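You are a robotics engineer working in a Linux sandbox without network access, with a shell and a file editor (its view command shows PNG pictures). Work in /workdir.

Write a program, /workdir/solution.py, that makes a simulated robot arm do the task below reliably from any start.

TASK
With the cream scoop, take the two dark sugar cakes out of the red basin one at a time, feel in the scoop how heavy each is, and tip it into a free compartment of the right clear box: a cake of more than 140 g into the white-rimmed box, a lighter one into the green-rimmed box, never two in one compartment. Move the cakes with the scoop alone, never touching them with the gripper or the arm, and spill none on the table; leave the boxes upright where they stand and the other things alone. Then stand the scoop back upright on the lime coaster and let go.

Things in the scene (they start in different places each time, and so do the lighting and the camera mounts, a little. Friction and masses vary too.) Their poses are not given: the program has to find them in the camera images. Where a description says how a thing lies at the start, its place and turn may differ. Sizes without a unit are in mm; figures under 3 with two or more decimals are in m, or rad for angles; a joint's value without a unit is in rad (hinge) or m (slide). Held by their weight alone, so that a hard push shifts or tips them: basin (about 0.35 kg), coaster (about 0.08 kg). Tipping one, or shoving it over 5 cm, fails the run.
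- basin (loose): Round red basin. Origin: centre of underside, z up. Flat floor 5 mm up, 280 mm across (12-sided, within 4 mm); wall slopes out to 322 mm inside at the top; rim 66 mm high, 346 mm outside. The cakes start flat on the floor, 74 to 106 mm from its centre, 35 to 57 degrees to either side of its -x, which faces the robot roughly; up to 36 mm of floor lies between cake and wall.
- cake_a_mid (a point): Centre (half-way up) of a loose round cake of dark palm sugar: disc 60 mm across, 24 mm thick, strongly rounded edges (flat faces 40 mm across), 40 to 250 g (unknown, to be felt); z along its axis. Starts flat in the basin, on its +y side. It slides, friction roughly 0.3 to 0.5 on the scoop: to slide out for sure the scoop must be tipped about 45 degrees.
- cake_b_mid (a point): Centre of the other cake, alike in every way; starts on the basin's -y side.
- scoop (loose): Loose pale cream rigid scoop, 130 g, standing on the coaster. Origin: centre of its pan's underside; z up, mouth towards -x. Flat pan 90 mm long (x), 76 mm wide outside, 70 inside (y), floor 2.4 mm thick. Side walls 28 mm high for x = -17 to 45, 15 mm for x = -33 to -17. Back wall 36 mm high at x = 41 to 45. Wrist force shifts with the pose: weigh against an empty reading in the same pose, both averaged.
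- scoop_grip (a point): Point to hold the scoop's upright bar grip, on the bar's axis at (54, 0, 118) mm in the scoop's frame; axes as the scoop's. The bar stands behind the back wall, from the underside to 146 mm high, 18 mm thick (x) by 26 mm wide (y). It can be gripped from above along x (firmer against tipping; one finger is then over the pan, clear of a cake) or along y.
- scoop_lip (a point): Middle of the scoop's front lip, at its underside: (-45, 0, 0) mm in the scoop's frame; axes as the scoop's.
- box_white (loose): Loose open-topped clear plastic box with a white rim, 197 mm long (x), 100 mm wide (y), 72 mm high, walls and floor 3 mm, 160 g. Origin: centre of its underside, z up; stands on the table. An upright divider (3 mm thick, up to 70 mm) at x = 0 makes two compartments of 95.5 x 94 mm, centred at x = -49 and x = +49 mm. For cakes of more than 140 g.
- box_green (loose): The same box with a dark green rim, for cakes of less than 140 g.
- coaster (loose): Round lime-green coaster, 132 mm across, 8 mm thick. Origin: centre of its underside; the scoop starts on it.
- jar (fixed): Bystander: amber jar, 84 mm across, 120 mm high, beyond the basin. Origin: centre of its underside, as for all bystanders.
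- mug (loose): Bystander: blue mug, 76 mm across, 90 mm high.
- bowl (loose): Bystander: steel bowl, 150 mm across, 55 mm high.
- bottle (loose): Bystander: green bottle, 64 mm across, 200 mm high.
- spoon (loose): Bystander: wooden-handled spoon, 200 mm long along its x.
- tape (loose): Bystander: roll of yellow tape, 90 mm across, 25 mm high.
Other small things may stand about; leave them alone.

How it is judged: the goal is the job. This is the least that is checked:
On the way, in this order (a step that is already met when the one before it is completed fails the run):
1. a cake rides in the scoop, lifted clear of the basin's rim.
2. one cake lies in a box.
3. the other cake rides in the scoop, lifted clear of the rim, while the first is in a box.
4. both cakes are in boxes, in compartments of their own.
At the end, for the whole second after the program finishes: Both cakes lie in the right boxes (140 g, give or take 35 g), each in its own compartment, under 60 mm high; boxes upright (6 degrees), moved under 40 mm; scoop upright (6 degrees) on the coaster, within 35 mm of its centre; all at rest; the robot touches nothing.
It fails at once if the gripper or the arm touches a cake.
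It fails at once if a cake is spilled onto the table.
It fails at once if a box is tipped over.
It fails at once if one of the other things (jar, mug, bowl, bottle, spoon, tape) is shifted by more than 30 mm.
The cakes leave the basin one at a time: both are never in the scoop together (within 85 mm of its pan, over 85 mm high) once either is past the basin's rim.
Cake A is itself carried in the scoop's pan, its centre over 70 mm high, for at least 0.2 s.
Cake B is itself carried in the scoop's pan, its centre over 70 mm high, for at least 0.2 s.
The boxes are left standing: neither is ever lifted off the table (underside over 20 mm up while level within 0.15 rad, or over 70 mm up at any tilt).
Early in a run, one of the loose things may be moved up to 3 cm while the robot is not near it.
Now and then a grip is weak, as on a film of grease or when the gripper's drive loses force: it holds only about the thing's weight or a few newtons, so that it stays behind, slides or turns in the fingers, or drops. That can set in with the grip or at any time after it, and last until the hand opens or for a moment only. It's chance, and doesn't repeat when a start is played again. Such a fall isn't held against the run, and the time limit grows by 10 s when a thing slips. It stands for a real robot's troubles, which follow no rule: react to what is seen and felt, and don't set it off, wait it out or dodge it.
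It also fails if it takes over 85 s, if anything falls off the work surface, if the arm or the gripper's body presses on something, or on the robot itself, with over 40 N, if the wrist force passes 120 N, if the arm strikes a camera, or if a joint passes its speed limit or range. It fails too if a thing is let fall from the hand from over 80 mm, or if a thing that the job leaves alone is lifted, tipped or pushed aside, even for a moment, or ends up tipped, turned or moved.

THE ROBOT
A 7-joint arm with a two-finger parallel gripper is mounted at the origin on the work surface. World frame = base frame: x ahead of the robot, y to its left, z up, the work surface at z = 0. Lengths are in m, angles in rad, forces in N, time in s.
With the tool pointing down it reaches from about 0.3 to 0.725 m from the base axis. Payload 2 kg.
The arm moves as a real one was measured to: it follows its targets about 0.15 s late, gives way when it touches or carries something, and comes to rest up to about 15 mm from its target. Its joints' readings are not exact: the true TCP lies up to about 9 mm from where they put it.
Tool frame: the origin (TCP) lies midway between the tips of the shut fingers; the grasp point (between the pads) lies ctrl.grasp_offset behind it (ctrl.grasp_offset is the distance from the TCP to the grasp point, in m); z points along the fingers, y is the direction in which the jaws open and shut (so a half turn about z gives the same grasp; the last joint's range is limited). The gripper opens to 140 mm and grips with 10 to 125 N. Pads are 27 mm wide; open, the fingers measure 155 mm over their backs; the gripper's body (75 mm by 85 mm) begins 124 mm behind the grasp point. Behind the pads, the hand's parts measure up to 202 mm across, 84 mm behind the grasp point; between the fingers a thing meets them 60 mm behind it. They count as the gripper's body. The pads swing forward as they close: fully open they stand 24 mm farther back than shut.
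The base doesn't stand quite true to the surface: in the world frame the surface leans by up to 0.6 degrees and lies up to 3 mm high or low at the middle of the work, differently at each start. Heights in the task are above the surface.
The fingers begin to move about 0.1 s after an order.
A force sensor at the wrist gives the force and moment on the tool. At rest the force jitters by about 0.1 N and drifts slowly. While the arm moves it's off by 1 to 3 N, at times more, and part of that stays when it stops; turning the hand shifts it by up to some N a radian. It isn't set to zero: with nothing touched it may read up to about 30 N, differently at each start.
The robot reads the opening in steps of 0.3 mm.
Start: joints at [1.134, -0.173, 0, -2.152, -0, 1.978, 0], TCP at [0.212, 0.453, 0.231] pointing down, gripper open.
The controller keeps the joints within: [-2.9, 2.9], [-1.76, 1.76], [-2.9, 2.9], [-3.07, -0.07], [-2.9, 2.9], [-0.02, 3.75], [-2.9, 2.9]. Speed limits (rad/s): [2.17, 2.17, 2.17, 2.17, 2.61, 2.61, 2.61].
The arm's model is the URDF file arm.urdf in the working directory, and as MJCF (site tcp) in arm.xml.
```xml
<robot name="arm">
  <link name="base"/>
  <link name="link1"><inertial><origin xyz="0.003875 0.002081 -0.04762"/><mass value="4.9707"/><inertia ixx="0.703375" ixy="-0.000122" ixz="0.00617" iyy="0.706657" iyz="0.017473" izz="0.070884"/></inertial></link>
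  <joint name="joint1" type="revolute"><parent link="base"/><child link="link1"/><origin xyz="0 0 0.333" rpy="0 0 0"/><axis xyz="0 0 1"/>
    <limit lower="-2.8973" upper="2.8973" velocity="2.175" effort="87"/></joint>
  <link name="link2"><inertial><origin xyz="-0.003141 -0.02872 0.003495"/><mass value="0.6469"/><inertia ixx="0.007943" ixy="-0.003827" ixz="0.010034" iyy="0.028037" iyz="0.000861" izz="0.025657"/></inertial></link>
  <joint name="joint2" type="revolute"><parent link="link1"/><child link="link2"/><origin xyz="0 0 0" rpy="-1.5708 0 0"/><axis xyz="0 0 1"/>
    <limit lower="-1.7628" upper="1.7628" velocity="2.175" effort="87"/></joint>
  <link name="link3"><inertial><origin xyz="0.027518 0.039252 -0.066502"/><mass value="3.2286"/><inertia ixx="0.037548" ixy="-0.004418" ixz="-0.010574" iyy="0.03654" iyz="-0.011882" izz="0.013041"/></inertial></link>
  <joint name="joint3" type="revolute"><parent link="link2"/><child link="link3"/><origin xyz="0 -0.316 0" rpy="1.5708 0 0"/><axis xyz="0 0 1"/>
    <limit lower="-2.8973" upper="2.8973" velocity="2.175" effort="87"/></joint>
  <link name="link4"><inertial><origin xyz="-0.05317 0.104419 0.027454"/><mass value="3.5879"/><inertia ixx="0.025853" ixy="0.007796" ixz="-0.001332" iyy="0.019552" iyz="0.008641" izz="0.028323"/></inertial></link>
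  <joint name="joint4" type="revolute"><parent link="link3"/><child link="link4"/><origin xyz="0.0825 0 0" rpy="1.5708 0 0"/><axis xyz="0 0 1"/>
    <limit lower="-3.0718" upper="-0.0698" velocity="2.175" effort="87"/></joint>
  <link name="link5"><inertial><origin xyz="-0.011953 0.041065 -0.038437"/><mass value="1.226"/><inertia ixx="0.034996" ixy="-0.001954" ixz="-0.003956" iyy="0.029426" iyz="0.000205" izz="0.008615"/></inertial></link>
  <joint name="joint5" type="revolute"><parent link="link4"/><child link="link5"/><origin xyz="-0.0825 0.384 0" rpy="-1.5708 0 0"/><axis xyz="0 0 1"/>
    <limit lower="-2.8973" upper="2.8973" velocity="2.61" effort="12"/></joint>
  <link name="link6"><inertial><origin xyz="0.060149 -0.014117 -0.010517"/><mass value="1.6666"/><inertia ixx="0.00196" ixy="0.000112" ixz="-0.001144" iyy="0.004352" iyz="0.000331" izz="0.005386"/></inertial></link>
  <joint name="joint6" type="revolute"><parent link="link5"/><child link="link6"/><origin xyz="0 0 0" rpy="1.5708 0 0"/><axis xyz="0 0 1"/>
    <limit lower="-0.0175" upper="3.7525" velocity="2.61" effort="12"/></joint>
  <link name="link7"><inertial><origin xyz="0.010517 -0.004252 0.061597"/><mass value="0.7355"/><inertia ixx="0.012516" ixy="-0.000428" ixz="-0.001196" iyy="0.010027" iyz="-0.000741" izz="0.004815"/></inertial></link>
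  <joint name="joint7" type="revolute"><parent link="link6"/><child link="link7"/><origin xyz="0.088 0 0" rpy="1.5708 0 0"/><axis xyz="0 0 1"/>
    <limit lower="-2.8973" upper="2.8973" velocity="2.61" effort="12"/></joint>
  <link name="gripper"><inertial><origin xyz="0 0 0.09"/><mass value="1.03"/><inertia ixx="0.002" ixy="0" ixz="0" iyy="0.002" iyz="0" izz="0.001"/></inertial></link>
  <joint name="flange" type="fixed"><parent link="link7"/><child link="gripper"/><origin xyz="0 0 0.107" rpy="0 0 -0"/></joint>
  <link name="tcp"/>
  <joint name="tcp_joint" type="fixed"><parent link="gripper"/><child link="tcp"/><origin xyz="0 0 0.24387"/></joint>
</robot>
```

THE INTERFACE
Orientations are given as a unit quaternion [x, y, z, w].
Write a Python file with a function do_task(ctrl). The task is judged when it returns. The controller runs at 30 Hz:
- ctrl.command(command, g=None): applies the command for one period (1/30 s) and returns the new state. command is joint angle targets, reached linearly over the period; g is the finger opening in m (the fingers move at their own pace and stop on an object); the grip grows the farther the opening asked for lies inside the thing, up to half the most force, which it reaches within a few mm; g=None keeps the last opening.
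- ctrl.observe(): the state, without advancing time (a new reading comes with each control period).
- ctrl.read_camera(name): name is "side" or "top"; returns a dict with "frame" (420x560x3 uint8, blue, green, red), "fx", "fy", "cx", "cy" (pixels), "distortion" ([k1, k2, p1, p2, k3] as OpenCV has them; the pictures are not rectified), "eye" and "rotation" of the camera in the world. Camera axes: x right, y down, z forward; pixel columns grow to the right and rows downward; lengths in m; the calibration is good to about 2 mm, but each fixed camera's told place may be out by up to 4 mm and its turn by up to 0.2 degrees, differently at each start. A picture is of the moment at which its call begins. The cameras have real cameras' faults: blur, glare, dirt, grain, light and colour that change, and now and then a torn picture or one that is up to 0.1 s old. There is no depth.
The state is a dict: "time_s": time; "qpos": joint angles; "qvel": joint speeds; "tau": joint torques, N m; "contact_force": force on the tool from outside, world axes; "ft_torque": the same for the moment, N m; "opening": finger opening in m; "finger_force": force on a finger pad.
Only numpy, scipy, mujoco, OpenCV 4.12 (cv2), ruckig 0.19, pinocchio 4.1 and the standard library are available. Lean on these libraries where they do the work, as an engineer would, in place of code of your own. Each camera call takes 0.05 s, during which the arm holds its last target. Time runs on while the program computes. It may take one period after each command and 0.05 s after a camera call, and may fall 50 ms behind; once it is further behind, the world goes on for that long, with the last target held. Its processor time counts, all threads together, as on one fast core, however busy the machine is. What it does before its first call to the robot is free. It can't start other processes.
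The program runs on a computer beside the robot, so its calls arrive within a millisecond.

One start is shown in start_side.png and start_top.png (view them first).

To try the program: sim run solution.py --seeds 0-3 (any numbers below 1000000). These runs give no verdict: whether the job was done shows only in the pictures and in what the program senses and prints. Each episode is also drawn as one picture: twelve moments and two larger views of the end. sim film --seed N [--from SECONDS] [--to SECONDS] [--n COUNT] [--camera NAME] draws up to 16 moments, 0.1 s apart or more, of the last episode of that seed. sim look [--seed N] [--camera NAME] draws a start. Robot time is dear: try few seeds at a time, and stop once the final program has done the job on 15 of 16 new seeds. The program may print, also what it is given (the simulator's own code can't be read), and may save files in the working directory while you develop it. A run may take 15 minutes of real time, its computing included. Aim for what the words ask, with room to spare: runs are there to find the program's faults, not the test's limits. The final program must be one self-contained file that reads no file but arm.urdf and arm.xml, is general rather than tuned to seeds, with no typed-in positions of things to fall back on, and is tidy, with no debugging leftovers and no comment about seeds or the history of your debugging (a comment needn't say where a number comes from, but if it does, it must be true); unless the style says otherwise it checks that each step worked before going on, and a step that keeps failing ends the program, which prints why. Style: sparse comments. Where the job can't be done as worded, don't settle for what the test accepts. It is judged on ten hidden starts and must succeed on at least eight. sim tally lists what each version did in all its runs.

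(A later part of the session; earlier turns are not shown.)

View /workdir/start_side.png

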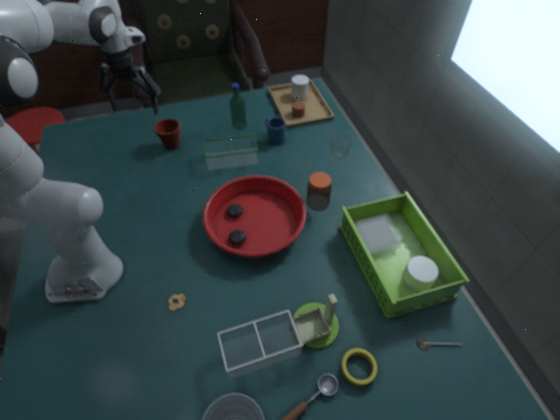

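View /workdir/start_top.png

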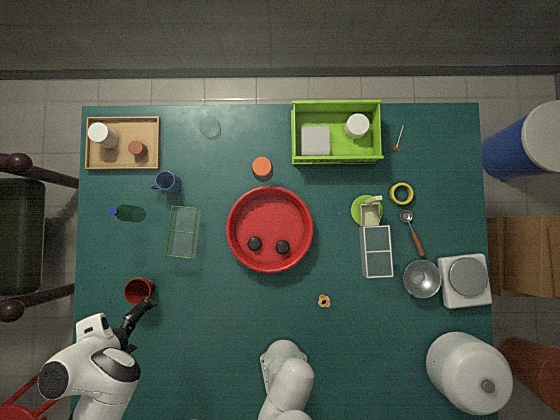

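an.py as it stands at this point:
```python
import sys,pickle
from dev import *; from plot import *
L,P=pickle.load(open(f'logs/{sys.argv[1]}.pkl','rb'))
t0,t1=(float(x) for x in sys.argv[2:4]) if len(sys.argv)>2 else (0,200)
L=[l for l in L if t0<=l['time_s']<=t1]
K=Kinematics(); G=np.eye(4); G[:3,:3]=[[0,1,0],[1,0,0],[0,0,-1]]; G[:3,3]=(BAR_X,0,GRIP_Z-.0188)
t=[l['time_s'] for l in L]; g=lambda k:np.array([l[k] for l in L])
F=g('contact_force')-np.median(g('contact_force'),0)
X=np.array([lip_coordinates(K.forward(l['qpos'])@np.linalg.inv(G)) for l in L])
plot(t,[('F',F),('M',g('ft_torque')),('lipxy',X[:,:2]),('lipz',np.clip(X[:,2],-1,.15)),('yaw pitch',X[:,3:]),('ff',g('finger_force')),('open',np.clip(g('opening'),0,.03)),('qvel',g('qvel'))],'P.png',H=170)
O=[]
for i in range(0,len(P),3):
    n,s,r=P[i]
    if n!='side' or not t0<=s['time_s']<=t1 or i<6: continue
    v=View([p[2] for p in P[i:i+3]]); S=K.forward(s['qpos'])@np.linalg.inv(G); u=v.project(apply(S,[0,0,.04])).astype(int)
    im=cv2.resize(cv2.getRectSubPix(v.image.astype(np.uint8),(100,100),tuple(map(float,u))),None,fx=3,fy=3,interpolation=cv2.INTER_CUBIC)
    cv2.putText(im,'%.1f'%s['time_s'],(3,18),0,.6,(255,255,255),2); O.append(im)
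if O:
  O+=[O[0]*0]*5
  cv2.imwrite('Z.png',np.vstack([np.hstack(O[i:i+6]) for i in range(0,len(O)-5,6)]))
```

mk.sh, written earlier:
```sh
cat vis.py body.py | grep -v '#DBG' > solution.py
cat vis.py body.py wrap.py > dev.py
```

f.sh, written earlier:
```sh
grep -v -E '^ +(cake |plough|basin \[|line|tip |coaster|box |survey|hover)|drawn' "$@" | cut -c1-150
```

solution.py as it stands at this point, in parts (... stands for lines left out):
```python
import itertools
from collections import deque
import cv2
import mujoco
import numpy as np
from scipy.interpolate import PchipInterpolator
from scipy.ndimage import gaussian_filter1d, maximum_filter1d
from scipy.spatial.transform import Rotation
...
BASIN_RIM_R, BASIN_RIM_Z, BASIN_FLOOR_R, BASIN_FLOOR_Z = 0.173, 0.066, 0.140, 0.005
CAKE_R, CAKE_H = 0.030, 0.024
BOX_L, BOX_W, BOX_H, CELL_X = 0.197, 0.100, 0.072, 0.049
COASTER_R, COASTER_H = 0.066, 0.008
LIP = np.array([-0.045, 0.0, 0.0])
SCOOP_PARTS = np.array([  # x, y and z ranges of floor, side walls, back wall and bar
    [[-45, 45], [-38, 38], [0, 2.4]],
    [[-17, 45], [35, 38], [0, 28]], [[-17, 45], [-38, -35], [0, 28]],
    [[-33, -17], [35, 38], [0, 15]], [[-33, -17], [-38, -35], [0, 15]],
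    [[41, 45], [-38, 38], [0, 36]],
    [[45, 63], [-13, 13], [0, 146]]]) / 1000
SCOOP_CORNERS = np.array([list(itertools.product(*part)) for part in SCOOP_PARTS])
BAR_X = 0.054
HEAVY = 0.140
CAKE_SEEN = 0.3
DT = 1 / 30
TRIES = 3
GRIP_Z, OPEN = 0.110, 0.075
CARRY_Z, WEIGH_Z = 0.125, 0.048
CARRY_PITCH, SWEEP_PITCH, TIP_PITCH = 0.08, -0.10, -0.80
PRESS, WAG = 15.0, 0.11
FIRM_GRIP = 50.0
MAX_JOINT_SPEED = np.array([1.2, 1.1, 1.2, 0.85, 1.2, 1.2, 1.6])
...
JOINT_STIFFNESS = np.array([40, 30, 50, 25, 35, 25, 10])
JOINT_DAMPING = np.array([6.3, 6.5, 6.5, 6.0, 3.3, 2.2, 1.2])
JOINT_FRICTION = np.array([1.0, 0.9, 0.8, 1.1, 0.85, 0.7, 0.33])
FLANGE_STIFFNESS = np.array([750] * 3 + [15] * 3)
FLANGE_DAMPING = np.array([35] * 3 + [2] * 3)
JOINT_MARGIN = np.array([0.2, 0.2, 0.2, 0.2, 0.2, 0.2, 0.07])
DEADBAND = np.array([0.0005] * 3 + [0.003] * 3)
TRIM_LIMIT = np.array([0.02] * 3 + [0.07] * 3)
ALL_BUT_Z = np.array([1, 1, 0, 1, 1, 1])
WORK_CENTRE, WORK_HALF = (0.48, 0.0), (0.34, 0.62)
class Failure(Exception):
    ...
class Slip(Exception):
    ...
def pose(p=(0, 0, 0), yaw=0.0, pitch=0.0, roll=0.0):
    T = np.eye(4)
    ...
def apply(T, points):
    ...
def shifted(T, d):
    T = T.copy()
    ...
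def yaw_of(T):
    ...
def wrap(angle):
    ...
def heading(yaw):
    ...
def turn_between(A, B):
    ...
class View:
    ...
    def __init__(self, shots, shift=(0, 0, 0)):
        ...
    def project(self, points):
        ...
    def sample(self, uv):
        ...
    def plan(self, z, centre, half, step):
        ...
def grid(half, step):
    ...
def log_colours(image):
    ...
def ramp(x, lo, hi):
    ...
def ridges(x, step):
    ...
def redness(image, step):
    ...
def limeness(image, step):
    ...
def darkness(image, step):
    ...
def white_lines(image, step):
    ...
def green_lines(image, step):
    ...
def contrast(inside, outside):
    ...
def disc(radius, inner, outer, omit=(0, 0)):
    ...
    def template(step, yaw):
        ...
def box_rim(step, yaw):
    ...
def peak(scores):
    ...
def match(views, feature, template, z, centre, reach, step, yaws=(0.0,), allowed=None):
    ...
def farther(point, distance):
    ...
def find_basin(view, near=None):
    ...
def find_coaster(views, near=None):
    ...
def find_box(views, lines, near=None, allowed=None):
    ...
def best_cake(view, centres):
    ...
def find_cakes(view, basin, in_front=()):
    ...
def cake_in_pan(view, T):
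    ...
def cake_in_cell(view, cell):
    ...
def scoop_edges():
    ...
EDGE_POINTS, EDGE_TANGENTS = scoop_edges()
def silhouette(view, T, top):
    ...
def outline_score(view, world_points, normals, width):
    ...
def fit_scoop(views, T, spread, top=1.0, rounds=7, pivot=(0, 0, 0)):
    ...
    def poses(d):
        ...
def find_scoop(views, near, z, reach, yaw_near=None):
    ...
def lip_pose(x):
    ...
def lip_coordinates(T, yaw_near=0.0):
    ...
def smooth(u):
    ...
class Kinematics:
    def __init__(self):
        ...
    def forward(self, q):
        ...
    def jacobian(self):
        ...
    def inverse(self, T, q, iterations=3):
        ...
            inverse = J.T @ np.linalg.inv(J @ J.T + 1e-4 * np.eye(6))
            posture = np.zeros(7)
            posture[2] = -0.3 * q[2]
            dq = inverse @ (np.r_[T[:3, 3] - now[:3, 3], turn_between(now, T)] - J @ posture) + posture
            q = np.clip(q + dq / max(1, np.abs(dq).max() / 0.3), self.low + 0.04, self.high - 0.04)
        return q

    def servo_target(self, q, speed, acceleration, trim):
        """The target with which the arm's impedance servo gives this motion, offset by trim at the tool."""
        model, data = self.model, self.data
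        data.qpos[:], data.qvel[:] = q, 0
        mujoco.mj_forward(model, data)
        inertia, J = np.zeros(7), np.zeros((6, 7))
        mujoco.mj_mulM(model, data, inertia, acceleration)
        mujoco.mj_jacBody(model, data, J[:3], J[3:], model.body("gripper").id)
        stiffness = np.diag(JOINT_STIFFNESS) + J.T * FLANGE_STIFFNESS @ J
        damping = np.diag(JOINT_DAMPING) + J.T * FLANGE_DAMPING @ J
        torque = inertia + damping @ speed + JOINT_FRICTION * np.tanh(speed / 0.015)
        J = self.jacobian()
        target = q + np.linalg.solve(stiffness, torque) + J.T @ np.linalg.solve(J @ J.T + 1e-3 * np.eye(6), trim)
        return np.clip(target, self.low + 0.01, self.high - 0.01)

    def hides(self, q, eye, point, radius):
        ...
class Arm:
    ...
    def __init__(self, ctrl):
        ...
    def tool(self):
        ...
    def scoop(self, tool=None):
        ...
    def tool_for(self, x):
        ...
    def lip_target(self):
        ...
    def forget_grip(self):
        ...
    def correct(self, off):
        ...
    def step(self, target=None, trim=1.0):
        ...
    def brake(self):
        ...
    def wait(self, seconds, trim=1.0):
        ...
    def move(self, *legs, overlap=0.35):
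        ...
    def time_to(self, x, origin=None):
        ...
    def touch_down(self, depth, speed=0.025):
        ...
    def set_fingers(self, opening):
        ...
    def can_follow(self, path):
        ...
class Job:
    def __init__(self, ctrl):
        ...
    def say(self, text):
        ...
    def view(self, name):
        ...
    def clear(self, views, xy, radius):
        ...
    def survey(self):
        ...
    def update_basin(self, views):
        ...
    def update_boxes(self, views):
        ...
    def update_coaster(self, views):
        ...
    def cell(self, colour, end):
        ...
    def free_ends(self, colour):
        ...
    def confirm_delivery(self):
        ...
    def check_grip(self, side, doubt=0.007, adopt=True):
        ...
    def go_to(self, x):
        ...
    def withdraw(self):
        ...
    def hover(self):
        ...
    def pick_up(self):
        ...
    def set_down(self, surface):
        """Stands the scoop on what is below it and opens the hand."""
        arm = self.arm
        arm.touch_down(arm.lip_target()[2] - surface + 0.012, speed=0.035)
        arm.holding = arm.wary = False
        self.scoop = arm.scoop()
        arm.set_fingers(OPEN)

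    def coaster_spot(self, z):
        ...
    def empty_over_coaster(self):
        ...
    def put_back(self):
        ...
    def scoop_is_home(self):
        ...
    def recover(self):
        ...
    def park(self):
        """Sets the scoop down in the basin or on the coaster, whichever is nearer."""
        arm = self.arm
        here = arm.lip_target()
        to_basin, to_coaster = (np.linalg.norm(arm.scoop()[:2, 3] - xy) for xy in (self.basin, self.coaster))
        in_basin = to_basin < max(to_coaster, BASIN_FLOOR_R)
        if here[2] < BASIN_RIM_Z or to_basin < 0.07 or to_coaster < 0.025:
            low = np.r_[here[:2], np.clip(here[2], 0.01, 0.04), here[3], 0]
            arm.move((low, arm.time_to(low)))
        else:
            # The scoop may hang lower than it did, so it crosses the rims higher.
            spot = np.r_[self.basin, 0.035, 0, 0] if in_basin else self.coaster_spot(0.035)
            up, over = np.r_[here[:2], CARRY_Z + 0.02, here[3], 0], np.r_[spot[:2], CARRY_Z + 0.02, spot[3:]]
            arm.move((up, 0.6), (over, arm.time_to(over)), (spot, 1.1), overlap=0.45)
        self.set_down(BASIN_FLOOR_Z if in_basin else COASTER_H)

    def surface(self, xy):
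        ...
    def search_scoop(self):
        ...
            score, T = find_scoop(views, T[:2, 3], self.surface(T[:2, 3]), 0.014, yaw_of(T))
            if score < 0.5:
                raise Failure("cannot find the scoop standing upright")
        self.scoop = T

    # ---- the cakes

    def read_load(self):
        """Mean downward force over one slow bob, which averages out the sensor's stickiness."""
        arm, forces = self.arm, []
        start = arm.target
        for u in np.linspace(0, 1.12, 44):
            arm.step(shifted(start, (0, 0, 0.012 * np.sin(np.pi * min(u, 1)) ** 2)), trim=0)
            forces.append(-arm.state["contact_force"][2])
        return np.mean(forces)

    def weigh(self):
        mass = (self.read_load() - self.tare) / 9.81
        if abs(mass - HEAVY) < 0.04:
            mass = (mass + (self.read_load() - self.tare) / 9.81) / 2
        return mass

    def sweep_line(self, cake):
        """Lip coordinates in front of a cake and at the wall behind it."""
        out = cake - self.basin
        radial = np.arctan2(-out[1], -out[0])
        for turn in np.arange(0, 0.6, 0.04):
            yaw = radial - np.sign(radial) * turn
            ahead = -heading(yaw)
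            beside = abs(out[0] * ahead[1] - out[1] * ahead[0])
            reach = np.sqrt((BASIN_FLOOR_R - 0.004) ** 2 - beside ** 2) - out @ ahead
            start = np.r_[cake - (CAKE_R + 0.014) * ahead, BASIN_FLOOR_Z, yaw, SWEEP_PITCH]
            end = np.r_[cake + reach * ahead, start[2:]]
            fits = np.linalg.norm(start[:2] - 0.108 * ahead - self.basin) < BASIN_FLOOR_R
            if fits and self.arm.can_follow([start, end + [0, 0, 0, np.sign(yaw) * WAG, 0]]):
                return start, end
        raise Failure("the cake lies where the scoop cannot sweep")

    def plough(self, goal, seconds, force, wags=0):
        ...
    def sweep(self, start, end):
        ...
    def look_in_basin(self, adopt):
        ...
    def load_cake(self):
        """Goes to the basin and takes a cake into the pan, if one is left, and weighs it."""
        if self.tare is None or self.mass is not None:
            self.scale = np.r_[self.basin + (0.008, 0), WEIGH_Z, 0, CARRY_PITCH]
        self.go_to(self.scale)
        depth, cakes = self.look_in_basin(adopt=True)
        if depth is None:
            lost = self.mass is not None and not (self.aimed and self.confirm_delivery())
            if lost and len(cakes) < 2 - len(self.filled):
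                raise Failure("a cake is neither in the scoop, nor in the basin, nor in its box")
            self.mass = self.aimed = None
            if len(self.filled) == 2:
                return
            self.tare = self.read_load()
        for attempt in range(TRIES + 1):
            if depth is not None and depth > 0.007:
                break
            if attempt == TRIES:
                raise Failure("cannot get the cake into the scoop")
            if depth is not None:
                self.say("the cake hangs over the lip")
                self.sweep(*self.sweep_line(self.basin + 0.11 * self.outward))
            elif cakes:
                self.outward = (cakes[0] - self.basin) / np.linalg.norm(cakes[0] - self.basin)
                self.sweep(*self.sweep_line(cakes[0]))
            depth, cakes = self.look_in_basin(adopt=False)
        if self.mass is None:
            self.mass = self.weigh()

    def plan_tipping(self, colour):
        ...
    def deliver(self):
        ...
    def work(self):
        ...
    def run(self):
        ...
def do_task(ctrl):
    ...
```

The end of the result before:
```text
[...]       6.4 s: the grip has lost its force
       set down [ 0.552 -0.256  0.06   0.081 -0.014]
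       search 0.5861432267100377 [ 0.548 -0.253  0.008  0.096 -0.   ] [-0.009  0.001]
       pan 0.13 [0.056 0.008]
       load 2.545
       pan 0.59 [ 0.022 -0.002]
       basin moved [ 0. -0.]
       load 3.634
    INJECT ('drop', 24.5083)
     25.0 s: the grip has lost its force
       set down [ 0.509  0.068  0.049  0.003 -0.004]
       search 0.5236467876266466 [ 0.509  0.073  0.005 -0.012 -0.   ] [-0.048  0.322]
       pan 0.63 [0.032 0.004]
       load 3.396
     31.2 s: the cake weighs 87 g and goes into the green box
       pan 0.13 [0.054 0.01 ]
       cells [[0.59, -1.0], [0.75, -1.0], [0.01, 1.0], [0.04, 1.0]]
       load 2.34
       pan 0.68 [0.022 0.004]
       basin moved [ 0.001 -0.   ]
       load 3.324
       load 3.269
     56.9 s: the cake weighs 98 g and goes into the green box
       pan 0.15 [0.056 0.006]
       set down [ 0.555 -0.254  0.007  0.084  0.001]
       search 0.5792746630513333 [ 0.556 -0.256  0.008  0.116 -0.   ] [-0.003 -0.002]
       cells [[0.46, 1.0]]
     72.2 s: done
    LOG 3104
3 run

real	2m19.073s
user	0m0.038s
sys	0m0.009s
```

```bash
cd /workdir; python an.py 65824 5 17; cat > w.py <<'E'
import sys,pickle,glob
from dev import *
K=Kinematics(); M,D=K.model,K.data
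G=np.eye(4); G[:3,:3]=[[0,1,0],[1,0,0],[0,0,-1]]; G[:3,3]=(BAR_X,0,GRIP_Z-.0188)
for f in sys.argv[1:]:
  try: L,_=pickle.load(open(f'logs/{f}.pkl','rb'))
  except Exception: continue
  X=np.array([lip_coordinates(K.forward(l['qpos'])@np.linalg.inv(G)) for l in L]); z=X[:,2]; print(f)
  for i in range(25,len(L)-25):
    if z[i]==z[i-22:i+22].max() and .007<z[i]-z[i-22]<.016 and .006<z[i]-z[i+20]<.016 and np.ptp(X[i-20:i+20,0])<.004 and .05<z[i]<.075:
      S=L[i-22:i+22]; r=[];Jz=[]
      for l in S:
        D.qpos[:]=l['qpos'];D.qvel[:]=0;mujoco.mj_forward(M,D);r.append(l['tau']-D.qfrc_bias);Jz.append(K.jacobian()[2])
      r=np.array(r); qd=np.array([l['qvel'] for l in S]); Jz=np.mean(Jz,0); o=[]
      for j in(1,3,5):
        th=.4*abs(qd[:,j]).max(); o.append((r[qd[:,j]>th,j].mean()+r[qd[:,j]<-th,j].mean())/2)
      dz=np.gradient(z[i-22:i+22]); w=abs(dz)>.4*abs(dz).max(); P=(r*qd).sum(1); vz=qd@Jz
      print('  %.1f'%L[i]['time_s'],'F %.2f'%-np.mean([l['contact_force'][2] for l in S]),'tau',np.array(o),'as F',(np.array(o)/Jz[[1,3,5]])[:2],'My %.3f'%np.mean([l['ft_torque'][1] for l in S]),'pitch %.3f'%X[i-22:i+22,4].mean(),'qdmax',abs(qd).max(0)[[1,3,5]])
E
python w.py 68064 65824 3104 28032
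```

View /workdir/P.png

```text
68064
  14.9 F 1.22 tau [  nan 1.253 0.084] as F [  nan 2.784] My -0.282 pitch 0.076 qdmax [0.021 0.088 0.085]
65824
3104
28032
  9.7 F 3.64 tau [  nan 1.342 0.131] as F [  nan 2.987] My -0.251 pitch 0.079 qdmax [0.019 0.077 0.076]
  34.7 F 3.62 tau [  nan 1.365 0.132] as F [  nan 3.031] My -0.253 pitch 0.080 qdmax [0.018 0.087 0.08 ]
  45.3 F 5.23 tau [-2.766  1.909  0.087] as F [3.948 4.267] My -0.461 pitch 0.086 qdmax [0.004 0.076 0.075]
  46.7 F 5.18 tau [-2.884  1.91   0.082] as F [4.118 4.271] My -0.462 pitch 0.087 qdmax [0.006 0.073 0.073]
  48.2 F 5.03 tau [-2.71   1.911  0.08 ] as F [3.869 4.275] My -0.463 pitch 0.087 qdmax [0.004 0.077 0.071]
/workdir/w.py:16: RuntimeWarning: Mean of empty slice.
  th=.4*abs(qd[:,j]).max(); o.append((r[qd[:,j]>th,j].mean()+r[qd[:,j]<-th,j].mean())/2)
numpy/_core/_methods.py:144: RuntimeWarning: invalid value encountered in scalar divide
  ret = ret.dtype.type(ret / rcount)
```

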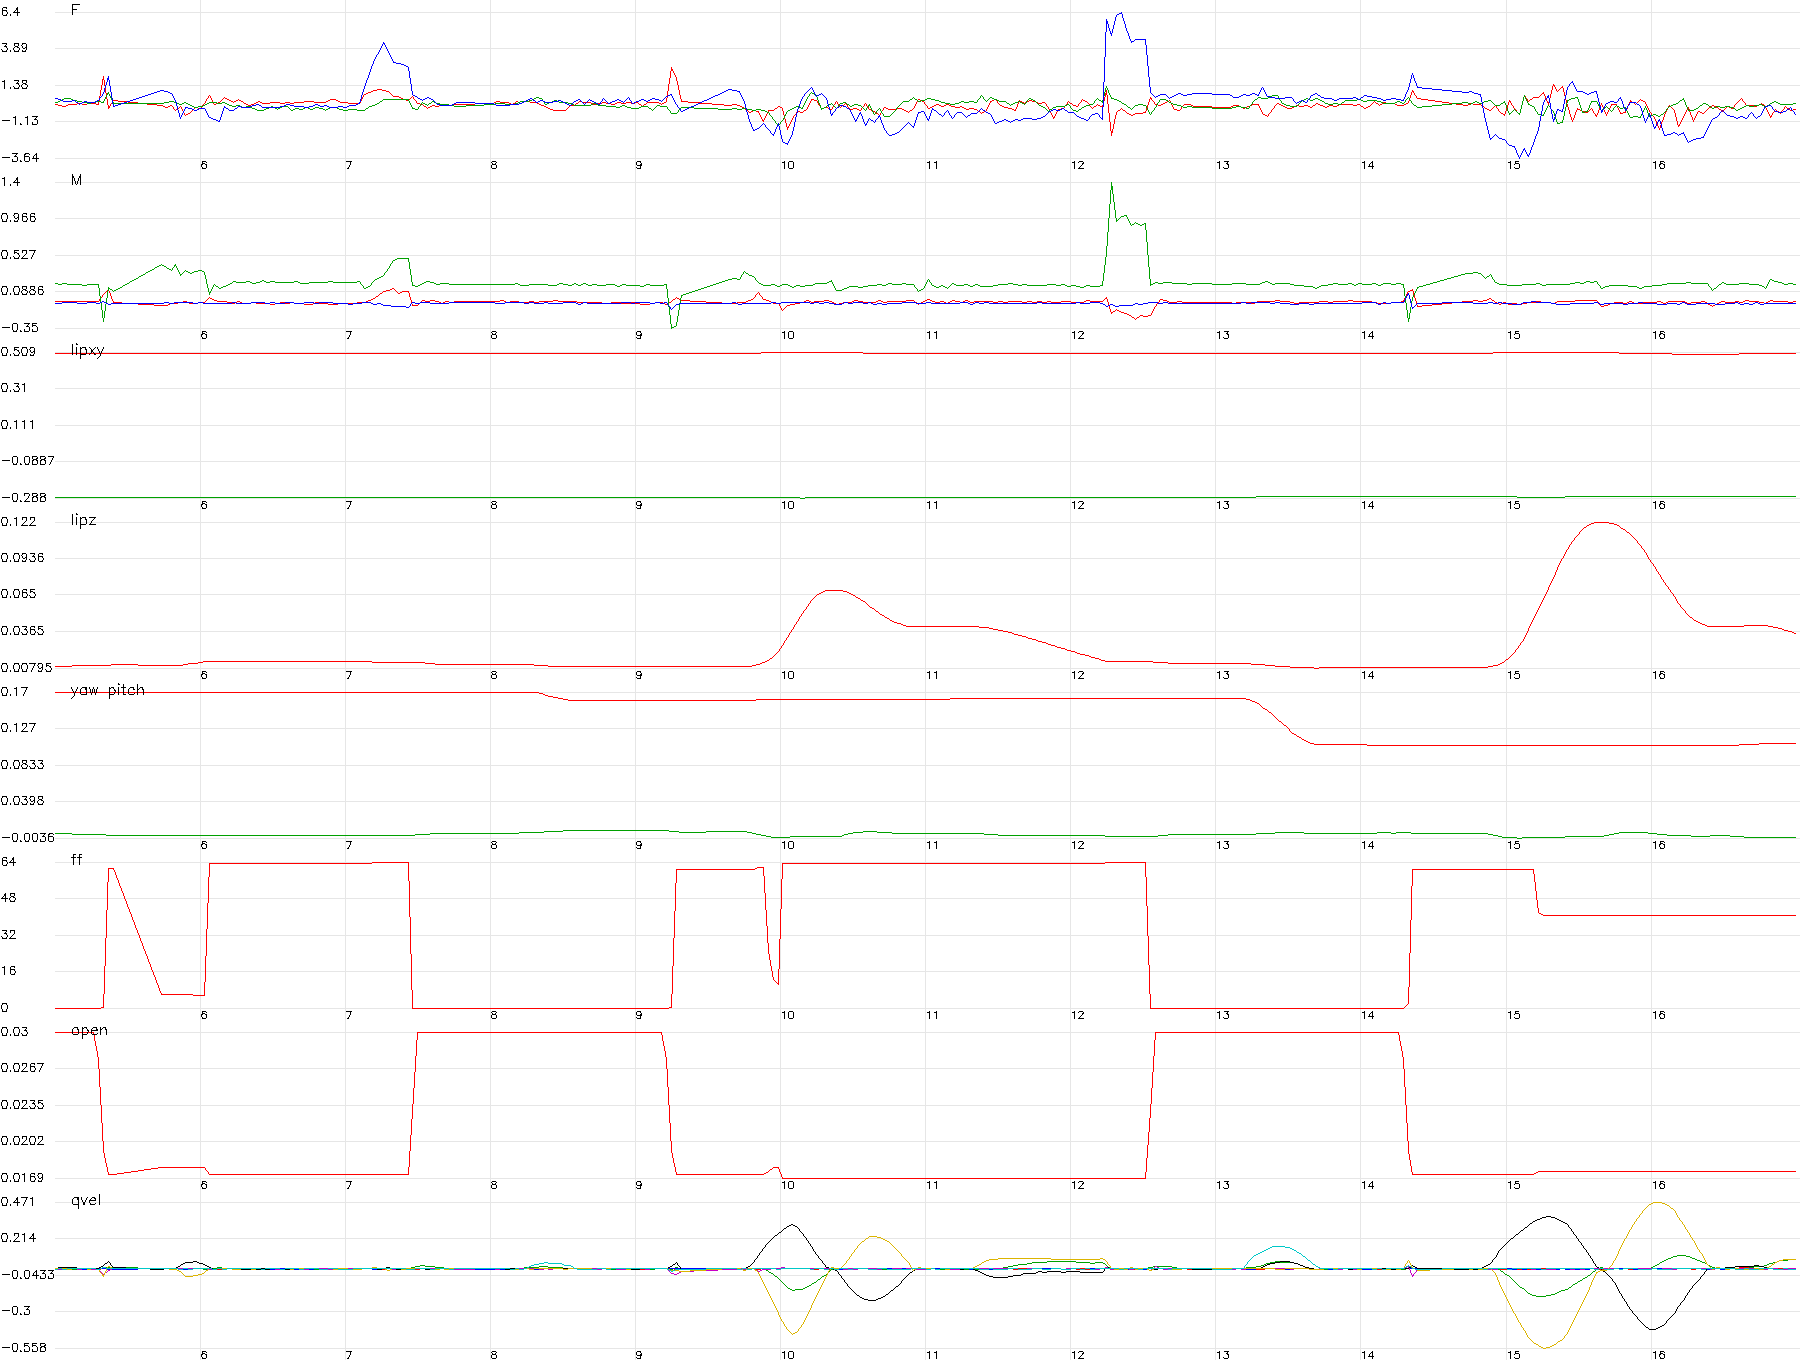

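```bash
cd /workdir; python - <<'E'
s=open('body.py').read()
def cut(a,b,new):
    global s
    i=s.index(a); j=s.index(b,i); s=s[:i]+new+s[j:]
def rep(a,b):
    global s
    assert a in s,a; s=s.replace(a,b)
cut("    def read_load","    def sweep_line",'''    def read_load(self):
        """Downward wrist force and elbow torque over one slow bob, so that friction cancels between up and down."""
        arm, states = self.arm, []
        start = arm.target
        for u in np.linspace(0, 1.12, 44):
            arm.step(shifted(start, (0, 0, 0.012 * np.sin(np.pi * min(u, 1)) ** 2)), trim=0)
            states.append(arm.state)
        states.sort(key=lambda s: s["qvel"][ELBOW])
        torques = [s["tau"][ELBOW] - arm.kin.gravity(s["qpos"])[ELBOW] for s in states[:10] + states[-10:]]
        return np.array([-np.mean([s["contact_force"][2] for s in states]), np.mean(torques)])

    def weigh(self, depth):
        force, torque = self.read_load() - self.tare
        lever = self.arm.kin.lever(self.arm.state["qpos"], ELBOW, apply(self.arm.scoop(), LIP + (depth, 0, 0.014)))
        print("   weigh", round(force / 9.81e-3), round(torque / lever / 9.81e-3), lever)  #DBG
        # The elbow's torque scatters less than the wrist's force.
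        return (0.3 * force + 0.7 * torque / lever) / 9.81

''')
rep("self.mass = self.weigh()","self.mass = self.weigh(depth)")
rep("    def servo_target",'''    def gravity(self, q):
        self.data.qpos[:], self.data.qvel[:] = q, 0
        mujoco.mj_forward(self.model, self.data)
        return self.data.qfrc_bias.copy()

    def lever(self, q, joint, point):
        """The torque that a joint needs to hold up one newton at point."""
        self.forward(q)
        return np.cross(self.data.xaxis[joint], point - self.data.xanchor[joint])[2]

    def servo_target''')
rep("np.clip(here[2], 0.01, 0.04)","np.clip(here[2], 0.01, 0.055)")
rep("spot = np.r_[self.basin, 0.035, 0, 0] if in_basin else self.coaster_spot(0.035)","spot = np.r_[self.basin, 0.055, 0, 0] if in_basin else self.coaster_spot(0.055)")
rep("speed=0.035)","speed=0.04)")
open('body.py','w').write(s)
s=open('vis.py').read()
rep("TRIES = 3\n","TRIES = 3\nELBOW = 3\n")
s='''"""Scoops the two sugar cakes out of the basin, weighs each and tips it into its box."""\n'''+s
open('vis.py','w').write(s)
E
sh mk.sh; cat solution.py | sed -n 1,420p
```

```bash
cd /workdir; sed -n '421,$p' solution.py
```

```bash
cd /workdir; time sim run dev.py --seeds 9-12 > r4.txt; sh f.sh r4.txt | cut -c1-75 | grep -v sunk
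```

```text
"""Scoops the two sugar cakes out of the basin, weighs each and tips it into its box."""
import itertools
from collections import deque

import cv2
import mujoco
import numpy as np
from scipy.interpolate import PchipInterpolator
from scipy.ndimage import gaussian_filter1d, maximum_filter1d
from scipy.spatial.transform import Rotation

cv2.setNumThreads(1)

BASIN_RIM_R, BASIN_RIM_Z, BASIN_FLOOR_R, BASIN_FLOOR_Z = 0.173, 0.066, 0.140, 0.005
CAKE_R, CAKE_H = 0.030, 0.024
BOX_L, BOX_W, BOX_H, CELL_X = 0.197, 0.100, 0.072, 0.049
COASTER_R, COASTER_H = 0.066, 0.008
LIP = np.array([-0.045, 0.0, 0.0])
SCOOP_PARTS = np.array([  # x, y and z ranges of floor, side walls, back wall and bar
    [[-45, 45], [-38, 38], [0, 2.4]],
    [[-17, 45], [35, 38], [0, 28]], [[-17, 45], [-38, -35], [0, 28]],
    [[-33, -17], [35, 38], [0, 15]], [[-33, -17], [-38, -35], [0, 15]],
    [[41, 45], [-38, 38], [0, 36]],
    [[45, 63], [-13, 13], [0, 146]]]) / 1000
SCOOP_CORNERS = np.array([list(itertools.product(*part)) for part in SCOOP_PARTS])
BAR_X = 0.054
HEAVY = 0.140
CAKE_SEEN = 0.3

DT = 1 / 30
TRIES = 3
ELBOW = 3
GRIP_Z, OPEN = 0.110, 0.075
CARRY_Z, WEIGH_Z = 0.125, 0.048
CARRY_PITCH, SWEEP_PITCH, TIP_PITCH = 0.08, -0.10, -0.80
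PRESS, WAG = 15.0, 0.11
FIRM_GRIP = 50.0
MAX_JOINT_SPEED = np.array([1.2, 1.1, 1.2, 0.85, 1.2, 1.2, 1.6])
# The arm's servo, fitted to its recorded torques.
JOINT_STIFFNESS = np.array([40, 30, 50, 25, 35, 25, 10])
JOINT_DAMPING = np.array([6.3, 6.5, 6.5, 6.0, 3.3, 2.2, 1.2])
JOINT_FRICTION = np.array([1.0, 0.9, 0.8, 1.1, 0.85, 0.7, 0.33])
FLANGE_STIFFNESS = np.array([750] * 3 + [15] * 3)
FLANGE_DAMPING = np.array([35] * 3 + [2] * 3)
JOINT_MARGIN = np.array([0.2, 0.2, 0.2, 0.2, 0.2, 0.2, 0.07])
DEADBAND = np.array([0.0005] * 3 + [0.003] * 3)
TRIM_LIMIT = np.array([0.02] * 3 + [0.07] * 3)
ALL_BUT_Z = np.array([1, 1, 0, 1, 1, 1])
WORK_CENTRE, WORK_HALF = (0.48, 0.0), (0.34, 0.62)


class Failure(Exception):
    """A step has kept failing."""


class Slip(Exception):
    """The scoop no longer sits in the hand as it should."""


# ---------------------------------------------------------------- geometry

def pose(p=(0, 0, 0), yaw=0.0, pitch=0.0, roll=0.0):
    T = np.eye(4)
    T[:3, :3] = Rotation.from_euler("ZYX", [yaw, pitch, roll]).as_matrix()
    T[:3, 3] = p
    return T


def apply(T, points):
    return np.asarray(points) @ T[:3, :3].T + T[:3, 3]


def shifted(T, d):
    T = T.copy()
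    T[:3, 3] += d
    return T


def yaw_of(T):
    return np.arctan2(-T[0, 1], T[1, 1])


def wrap(angle):
    return (angle + np.pi) % (2 * np.pi) - np.pi


def heading(yaw):
    return np.array([np.cos(yaw), np.sin(yaw)])


def turn_between(A, B):
    return Rotation.from_matrix(B[:3, :3] @ A[:3, :3].T).as_rotvec()


# ---------------------------------------------------------------- vision

class View:
    """The median of a few pictures from one camera, with its projection."""

    def __init__(self, shots, shift=(0, 0, 0)):
        s = shots[0]
        frames = [shot["frame"] for shot in shots]
        image = frames[0]
        if len(frames) == 3:
            a, b, c = frames
            image = np.maximum(np.minimum(a, b), np.minimum(np.maximum(a, b), c))
        self.image = image.astype(np.float32)
        self.eye = np.asarray(s["eye"]) + shift
        self.R = Rotation.from_quat(s["rotation"]).as_matrix()
        self.f, self.c = np.array([s["fx"], s["fy"]]), np.array([s["cx"], s["cy"]])
        self.distortion = np.asarray(s["distortion"])

    def project(self, points):
        p = (points - self.eye) @ self.R
        xy = p[..., :2] / p[..., 2:]
        if self.distortion.any():
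            k1, k2, p1, p2, k3 = self.distortion
            r2 = (xy ** 2).sum(-1, keepdims=True)
            xy = (xy * (1 + r2 * (k1 + r2 * (k2 + r2 * k3)) + 2 * (xy @ [p2, p1])[..., None])
                  + r2 * [p2, p1])
        return xy * self.f + self.c

    def sample(self, uv):
        return cv2.remap(self.image, uv.astype(np.float32), None, cv2.INTER_LINEAR,
                         borderMode=cv2.BORDER_REPLICATE)

    def plan(self, z, centre, half, step):
        """The picture laid onto the plane at height z; rows run along x, columns along y."""
        x, y = grid(half, step)
        return self.sample(self.project(np.dstack([x + centre[0], y + centre[1], np.full_like(x, z)])))


def grid(half, step):
    nx, ny = np.round(np.broadcast_to(half, 2) / step).astype(int)
    return np.mgrid[-nx:nx + 1, -ny:ny + 1] * step


def log_colours(image):
    return cv2.split(np.log(image + 12))


def ramp(x, lo, hi):
    return np.clip((x - lo) / (hi - lo), 0, 1)


def ridges(x, step):
    n = int(0.022 / step) | 1
    x = cv2.GaussianBlur(x, (0, 0), 0.002 / step)
    return cv2.morphologyEx(x, cv2.MORPH_TOPHAT, cv2.getStructuringElement(cv2.MORPH_ELLIPSE, (n, n)))


def redness(image, step):
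    b, g, r = log_colours(image)
    return ramp(r - np.maximum(g, b), -0.1, 0.35)


def limeness(image, step):
    b, g, r = log_colours(image)
    return ramp(np.minimum(g, r + 0.25) - b, 0.0, 0.45) * ramp(g - r, -0.15, -0.03)


def darkness(image, step):
    red = image[..., 2] - 0.5 * image[..., 1]
    return ramp(red / max(np.percentile(red, 65), 1), 0.85, 0.3)


def white_lines(image, step):
    return np.tanh(ridges(log_colours(image)[2], step) / 0.5)


def green_lines(image, step):
    b, g, r = log_colours(image)
    return np.tanh(ridges(g - 0.75 * b - 0.25 * r, step) / 0.12)


def contrast(inside, outside):
    return (inside / inside.sum() - outside / outside.sum()).astype(np.float32)


def disc(radius, inner, outer, omit=(0, 0)):
    """Template of a round edge, less the arc that faces the direction omit."""
    def template(step, yaw):
        x, y = grid(radius + outer + step, step)
        r = np.hypot(x, y)
        arc = x * omit[0] + y * omit[1] <= 0.3 * r
        within = lambda edge: arc * ramp(r, edge + step / 2, edge - step / 2)
        return contrast(within(radius) - within(radius - inner), within(radius + outer) - within(radius))
    return template


def box_rim(step, yaw):
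    x, y = grid(0.125, step)
    u, v = np.abs(x * np.cos(yaw) + y * np.sin(yaw)), np.abs(y * np.cos(yaw) - x * np.sin(yaw))
    outline = np.maximum(u - (BOX_L / 2 - 0.0015), v - (BOX_W / 2 - 0.0015))
    d = np.where(outline < 0, np.minimum(-outline, u), outline)
    return contrast(np.exp(-(d / 0.004) ** 2), np.exp(-((d - 0.012) / 0.004) ** 2))


def peak(scores):
    """Best score and its sub-pixel offset from the middle of the map."""
    at = np.array(np.unravel_index(scores.argmax(), scores.shape))
    fine = at.astype(float)
    for axis, e in enumerate(np.eye(2, dtype=int)):
        if 0 < at[axis] < scores.shape[axis] - 1:
            a, b, c = (scores[tuple(at + k * e)] for k in (-1, 0, 1))
            fine[axis] += 0.5 * (c - a) / max(2 * b - a - c, 1e-9)
    return float(scores.max()), fine - (np.array(scores.shape) - 1) / 2


def match(views, feature, template, z, centre, reach, step, yaws=(0.0,), allowed=None):
    """Best (score, xy, yaw) of a flat template at height z within reach of centre."""
    margin = (template(step, 0.0).shape[0] - 1) / 2 * step
    reach = np.round(np.broadcast_to(reach, 2) / step) * step
    seen = np.mean([feature(v.plan(z, centre, reach + margin, step), step) for v in views], 0)
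    mask = 1 if allowed is None else allowed(np.dstack(grid(reach, step)) + centre)
    found = [(*peak(cv2.matchTemplate(seen.astype(np.float32), template(step, yaw), cv2.TM_CCORR) * mask), yaw)
             for yaw in yaws]
    score, offset, yaw = max(found, key=lambda f: f[0])
    return score, centre + offset * step, yaw


def farther(point, distance):
    return lambda xy: np.linalg.norm(xy - point, axis=-1) > distance


def find_basin(view, near=None):
    if near is None:
        near = match([view], redness, disc(BASIN_RIM_R, 0.1, 0.03), BASIN_RIM_Z, WORK_CENTRE, WORK_HALF, 0.008)[1]
    # Seen at a slant, the outside of the near wall hides where the rim ends.
    to_eye = view.eye[:2] - near
    slant = np.linalg.norm(to_eye)
    rim = disc(BASIN_RIM_R, 0.012, 0.012, to_eye / slant * (slant > 0.4))
    return match([view], redness, rim, BASIN_RIM_Z, near, 0.045, 0.003)[:2]


def find_coaster(views, near=None):
    ring = disc(COASTER_R, 0.012, 0.012)
    if near is None:
        near = match(views, limeness, ring, COASTER_H, WORK_CENTRE, WORK_HALF, 0.005)[1]
    return match(views, limeness, ring, COASTER_H, near, 0.045, 0.002)[:2]


def find_box(views, lines, near=None, allowed=None):
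    if near is None:
        near = match(views, lines, box_rim, BOX_H, WORK_CENTRE, WORK_HALF, 0.005,
                     np.radians(np.arange(-90, 90, 5)), allowed)[1:]
    else:
        near = match(views, lines, box_rim, BOX_H, near[0], 0.045, 0.004, near[1] + np.radians(np.arange(-20, 21, 4)))[1:]
    return match(views, lines, box_rim, BOX_H, near[0], 0.01, 0.0025, near[1] + np.radians(np.arange(-4, 5)))


def best_cake(view, centres):
    """Score and index of the centre at which the picture best shows the dark outline of a flat cake."""
    to_eye = view.eye - centres.mean(0)
    slant = to_eye[:2] / to_eye[2]
    normals = heading(np.arange(32) * np.pi / 16).T
    lean = (normals @ slant)[:, None]
    # The rounded edge, thrown onto the level plane through the centre along the line of sight.
    outline = 0.02 * normals + 0.01 * (normals + lean * slant) / np.hypot(1, lean) + 0.002 * np.sign(lean) * slant
    core, inside, outside = (np.log(view.sample(view.project(centres[:, None] + np.c_[outline + d * normals, 0 * lean]))
                                    + 20) for d in (-0.014, -0.005, 0.005))
    grey = ramp((core[..., 2] - core[..., 1]).mean(1), 0.5, 0.25)
    scores = np.tanh((outside - inside)[..., 2] / 0.5).mean(1) * grey
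    return scores.max(), scores.argmax()


def find_cakes(view, basin, in_front=()):
    """The cakes on the basin's floor, passing over whatever is seen round the points in_front."""
    z = BASIN_FLOOR_Z + CAKE_H / 2
    taken = [(view.eye + (p - view.eye) * (z - view.eye[2]) / (p[2] - view.eye[2]))[:2] for p in in_front]
    cakes = []
    for _ in range(2):
        allowed = lambda xy: ~farther(basin, 0.125)(xy) & np.all([farther(c, 0.045)(xy) for c in taken + cakes], 0)
        _, xy, _ = match([view], darkness, disc(CAKE_R, 0.02, 0.01), z, basin, 0.13, 0.004, allowed=allowed)
        centres = np.mgrid[-0.01:0.0101:0.001, -0.01:0.0101:0.001, 0:1].reshape(3, -1).T + (*xy, z)
        score, best = best_cake(view, centres)
        if score > CAKE_SEEN:
            cakes.append(centres[best, :2])
    return cakes


def cake_in_pan(view, T):
    """How far the centre of the cake in the pan lies behind the lip, or None if there is none."""
    places = np.mgrid[-0.006:0.058:0.002, -0.014:0.015:0.002, 0.0144:1].reshape(3, -1).T
    score, best = best_cake(view, apply(T, LIP + places))
    return places[best, 0] if score > CAKE_SEEN else None


def cake_in_cell(view, cell):
    dark = lambda image, step: -np.log(image.mean(-1) + 12)
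    return match([view], dark, disc(0.024, 0.024, 0.018), 0.018, cell, 0.024, 0.003)[0]


def scoop_edges():
    points, tangents = [], []
    for corners in SCOOP_CORNERS:
        for a, b in itertools.combinations(corners, 2):
            length = np.linalg.norm(b - a)
            if np.count_nonzero(b - a) == 1 and length > 0.005:
                n = round(length / 0.006)
                points += [a + (b - a) * (k + 0.5) / n for k in range(n)]
                tangents += [(b - a) / length] * n
    return np.array(points), np.array(tangents)


EDGE_POINTS, EDGE_TANGENTS = scoop_edges()


def silhouette(view, T, top):
    """Points of the scoop's outline below the height top, with their outward normals in the picture."""
    corners = view.project(apply(T, SCOOP_CORNERS))
    origin = corners.min((0, 1)) - 3
    mask = np.zeros((4 * (corners.max((0, 1)) + 3 - origin)).astype(int)[::-1], np.uint8)
    for part in corners:
        cv2.fillConvexPoly(mask, cv2.convexHull(np.round(4 * (part - origin)).astype(np.int32)), 1)
    uv = view.project(apply(T, EDGE_POINTS))
    along = view.project(apply(T, EDGE_POINTS + 0.001 * EDGE_TANGENTS)) - uv
    normals = along[:, ::-1] * [1, -1] / (np.linalg.norm(along, axis=1, keepdims=True) + 1e-9)
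    ahead, behind = (mask[tuple(np.round(4 * (uv + s * normals - origin)).astype(int).T[::-1])].astype(int)
                     for s in (0.5, -0.5))
    outward = behind - ahead
    # The near wall's outside mirrors its surroundings, so its top edge stands in for its foot.
    eye = apply(np.linalg.inv(T), view.eye)
    x, y, z = EDGE_POINTS.T
    if abs(eye[1]) > 0.15 * abs(eye[2]):
        near_wall = np.isclose(y, np.sign(eye[1]) * 0.038) & (x > -0.033)
        down = view.project(apply(T, EDGE_POINTS - (0, 0, 0.001))) - uv
        crease = (EDGE_TANGENTS[:, 0] != 0) & (z > 0.01)
        outward = np.where(near_wall, crease * np.sign((down * normals).sum(1)), outward)
    keep = (outward != 0) & (z < top)
    return EDGE_POINTS[keep], (normals * outward[:, None])[keep]


def outline_score(view, world_points, normals, width):
    """How well each candidate outline parts cream inside from something else outside, 0 to 1."""
    uv = view.project(world_points)
    deep, inside, outside = (np.log(view.sample(uv + s * normals) + 60) for s in (-width - 1, -width, width))
    edge = np.linalg.norm(inside - outside, axis=-1)
    b, g, r = np.moveaxis(deep, -1, 0)
    cream = ramp(np.abs(r - g), 0.35, 0.12) * ramp(g - b, 0.55, 0.28) * ramp(r - b, -0.3, -0.05)
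    paler = np.where(inside.min(-1) > outside.min(-1), 1.0, 0.5)
    return (edge / (edge + 0.2) * (0.3 + 0.7 * cream) * paler).mean(-1)


def fit_scoop(views, T, spread, top=1.0, rounds=7, pivot=(0, 0, 0)):
    """Refines the scoop's pose; spread is the doubt in world x, y, z and in turns about the scoop's axes."""
    rng = np.random.default_rng(0)
    spread, pivot = np.asarray(spread, float), np.asarray(pivot, float)

    def poses(d):
        R = T[:3, :3] @ Rotation.from_rotvec(d[:, 3:]).as_matrix()
        return R, apply(T, pivot) + d[:, :3] - R @ pivot

    mean, root, fitted = np.zeros(6), np.eye(6), T.copy()
    for k in range(rounds):
        tries = mean + rng.standard_normal((160, 6)) @ root.T
        tries[0] = mean
        R, p = poses(tries * spread)
        scores = 0
        for view in views:
            points, normals = silhouette(view, fitted, top)
            world = points @ R.transpose(0, 2, 1) + p[:, None]
            scores += outline_score(view, world, normals, 2.0 if k < 2 else 1.2) / len(views)
        best = np.argsort(0.004 * (tries ** 2).sum(1) - scores)[:16]
        mean = tries[best].mean(0)
        root = np.linalg.cholesky(0.8 * np.cov(tries[best].T) + 0.2 * root @ root.T)
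        fitted[:3, :3], fitted[:3, 3] = (x[0] for x in poses(mean[None] * spread))
    return float(scores[best].mean()), fitted


def find_scoop(views, near, z, reach, yaw_near=None):
    """Pose of the scoop standing upright at height z within reach of near."""
    offsets = np.dstack([*grid(reach, 0.007), grid(reach, 0.007)[0] * 0]).reshape(-1, 1, 3)
    found = []
    for yaw in np.radians(np.arange(0, 360, 12)) if yaw_near is None else yaw_near + np.radians([-24, -12, 0, 12, 24]):
        T = pose((*near, z), yaw)
        scores = 0
        for view in views:
            points, normals = silhouette(view, T, 1.0)
            scores += outline_score(view, apply(T, points[::3]) + offsets, normals[::3], 2.0)
        found.append((scores.max(), shifted(T, offsets[scores.argmax(), 0])))
    found.sort(key=lambda f: -f[0])
    return max((fit_scoop(views, T, [0.005, 0.005, 0.001, 0, 0, 0.1], rounds=5) for _, T in found[:3]),
               key=lambda f: f[0])


# ---------------------------------------------------------------- the arm

def lip_pose(x):
    """The scoop's pose for x = (lip x, y, z, yaw, pitch); a positive pitch lifts the mouth."""
    return pose(x[:3], x[3], x[4]) @ pose(-LIP)


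def lip_coordinates(T, yaw_near=0.0):
    return np.r_[apply(T, LIP), yaw_near + wrap(yaw_of(T) - yaw_near), np.arcsin(-T[2, 0])]


def smooth(u):
    u = np.clip(u, 0, 1)
    return u ** 3 * (10 - 15 * u + 6 * u * u)


class Kinematics:
    def __init__(self):
        self.model = mujoco.MjModel.from_xml_path("arm.xml")
        self.data = mujoco.MjData(self.model)
        self.low, self.high = self.model.jnt_range.T

    def forward(self, q):
        self.data.qpos[:] = q
        mujoco.mj_kinematics(self.model, self.data)
        T = np.eye(4)
        T[:3, :3], T[:3, 3] = self.data.site_xmat[0].reshape(3, 3), self.data.site_xpos[0]
        return T

    def jacobian(self):
        J = np.zeros((6, 7))
        mujoco.mj_comPos(self.model, self.data)
        mujoco.mj_jacSite(self.model, self.data, J[:3], J[3:], 0)
        return J
```

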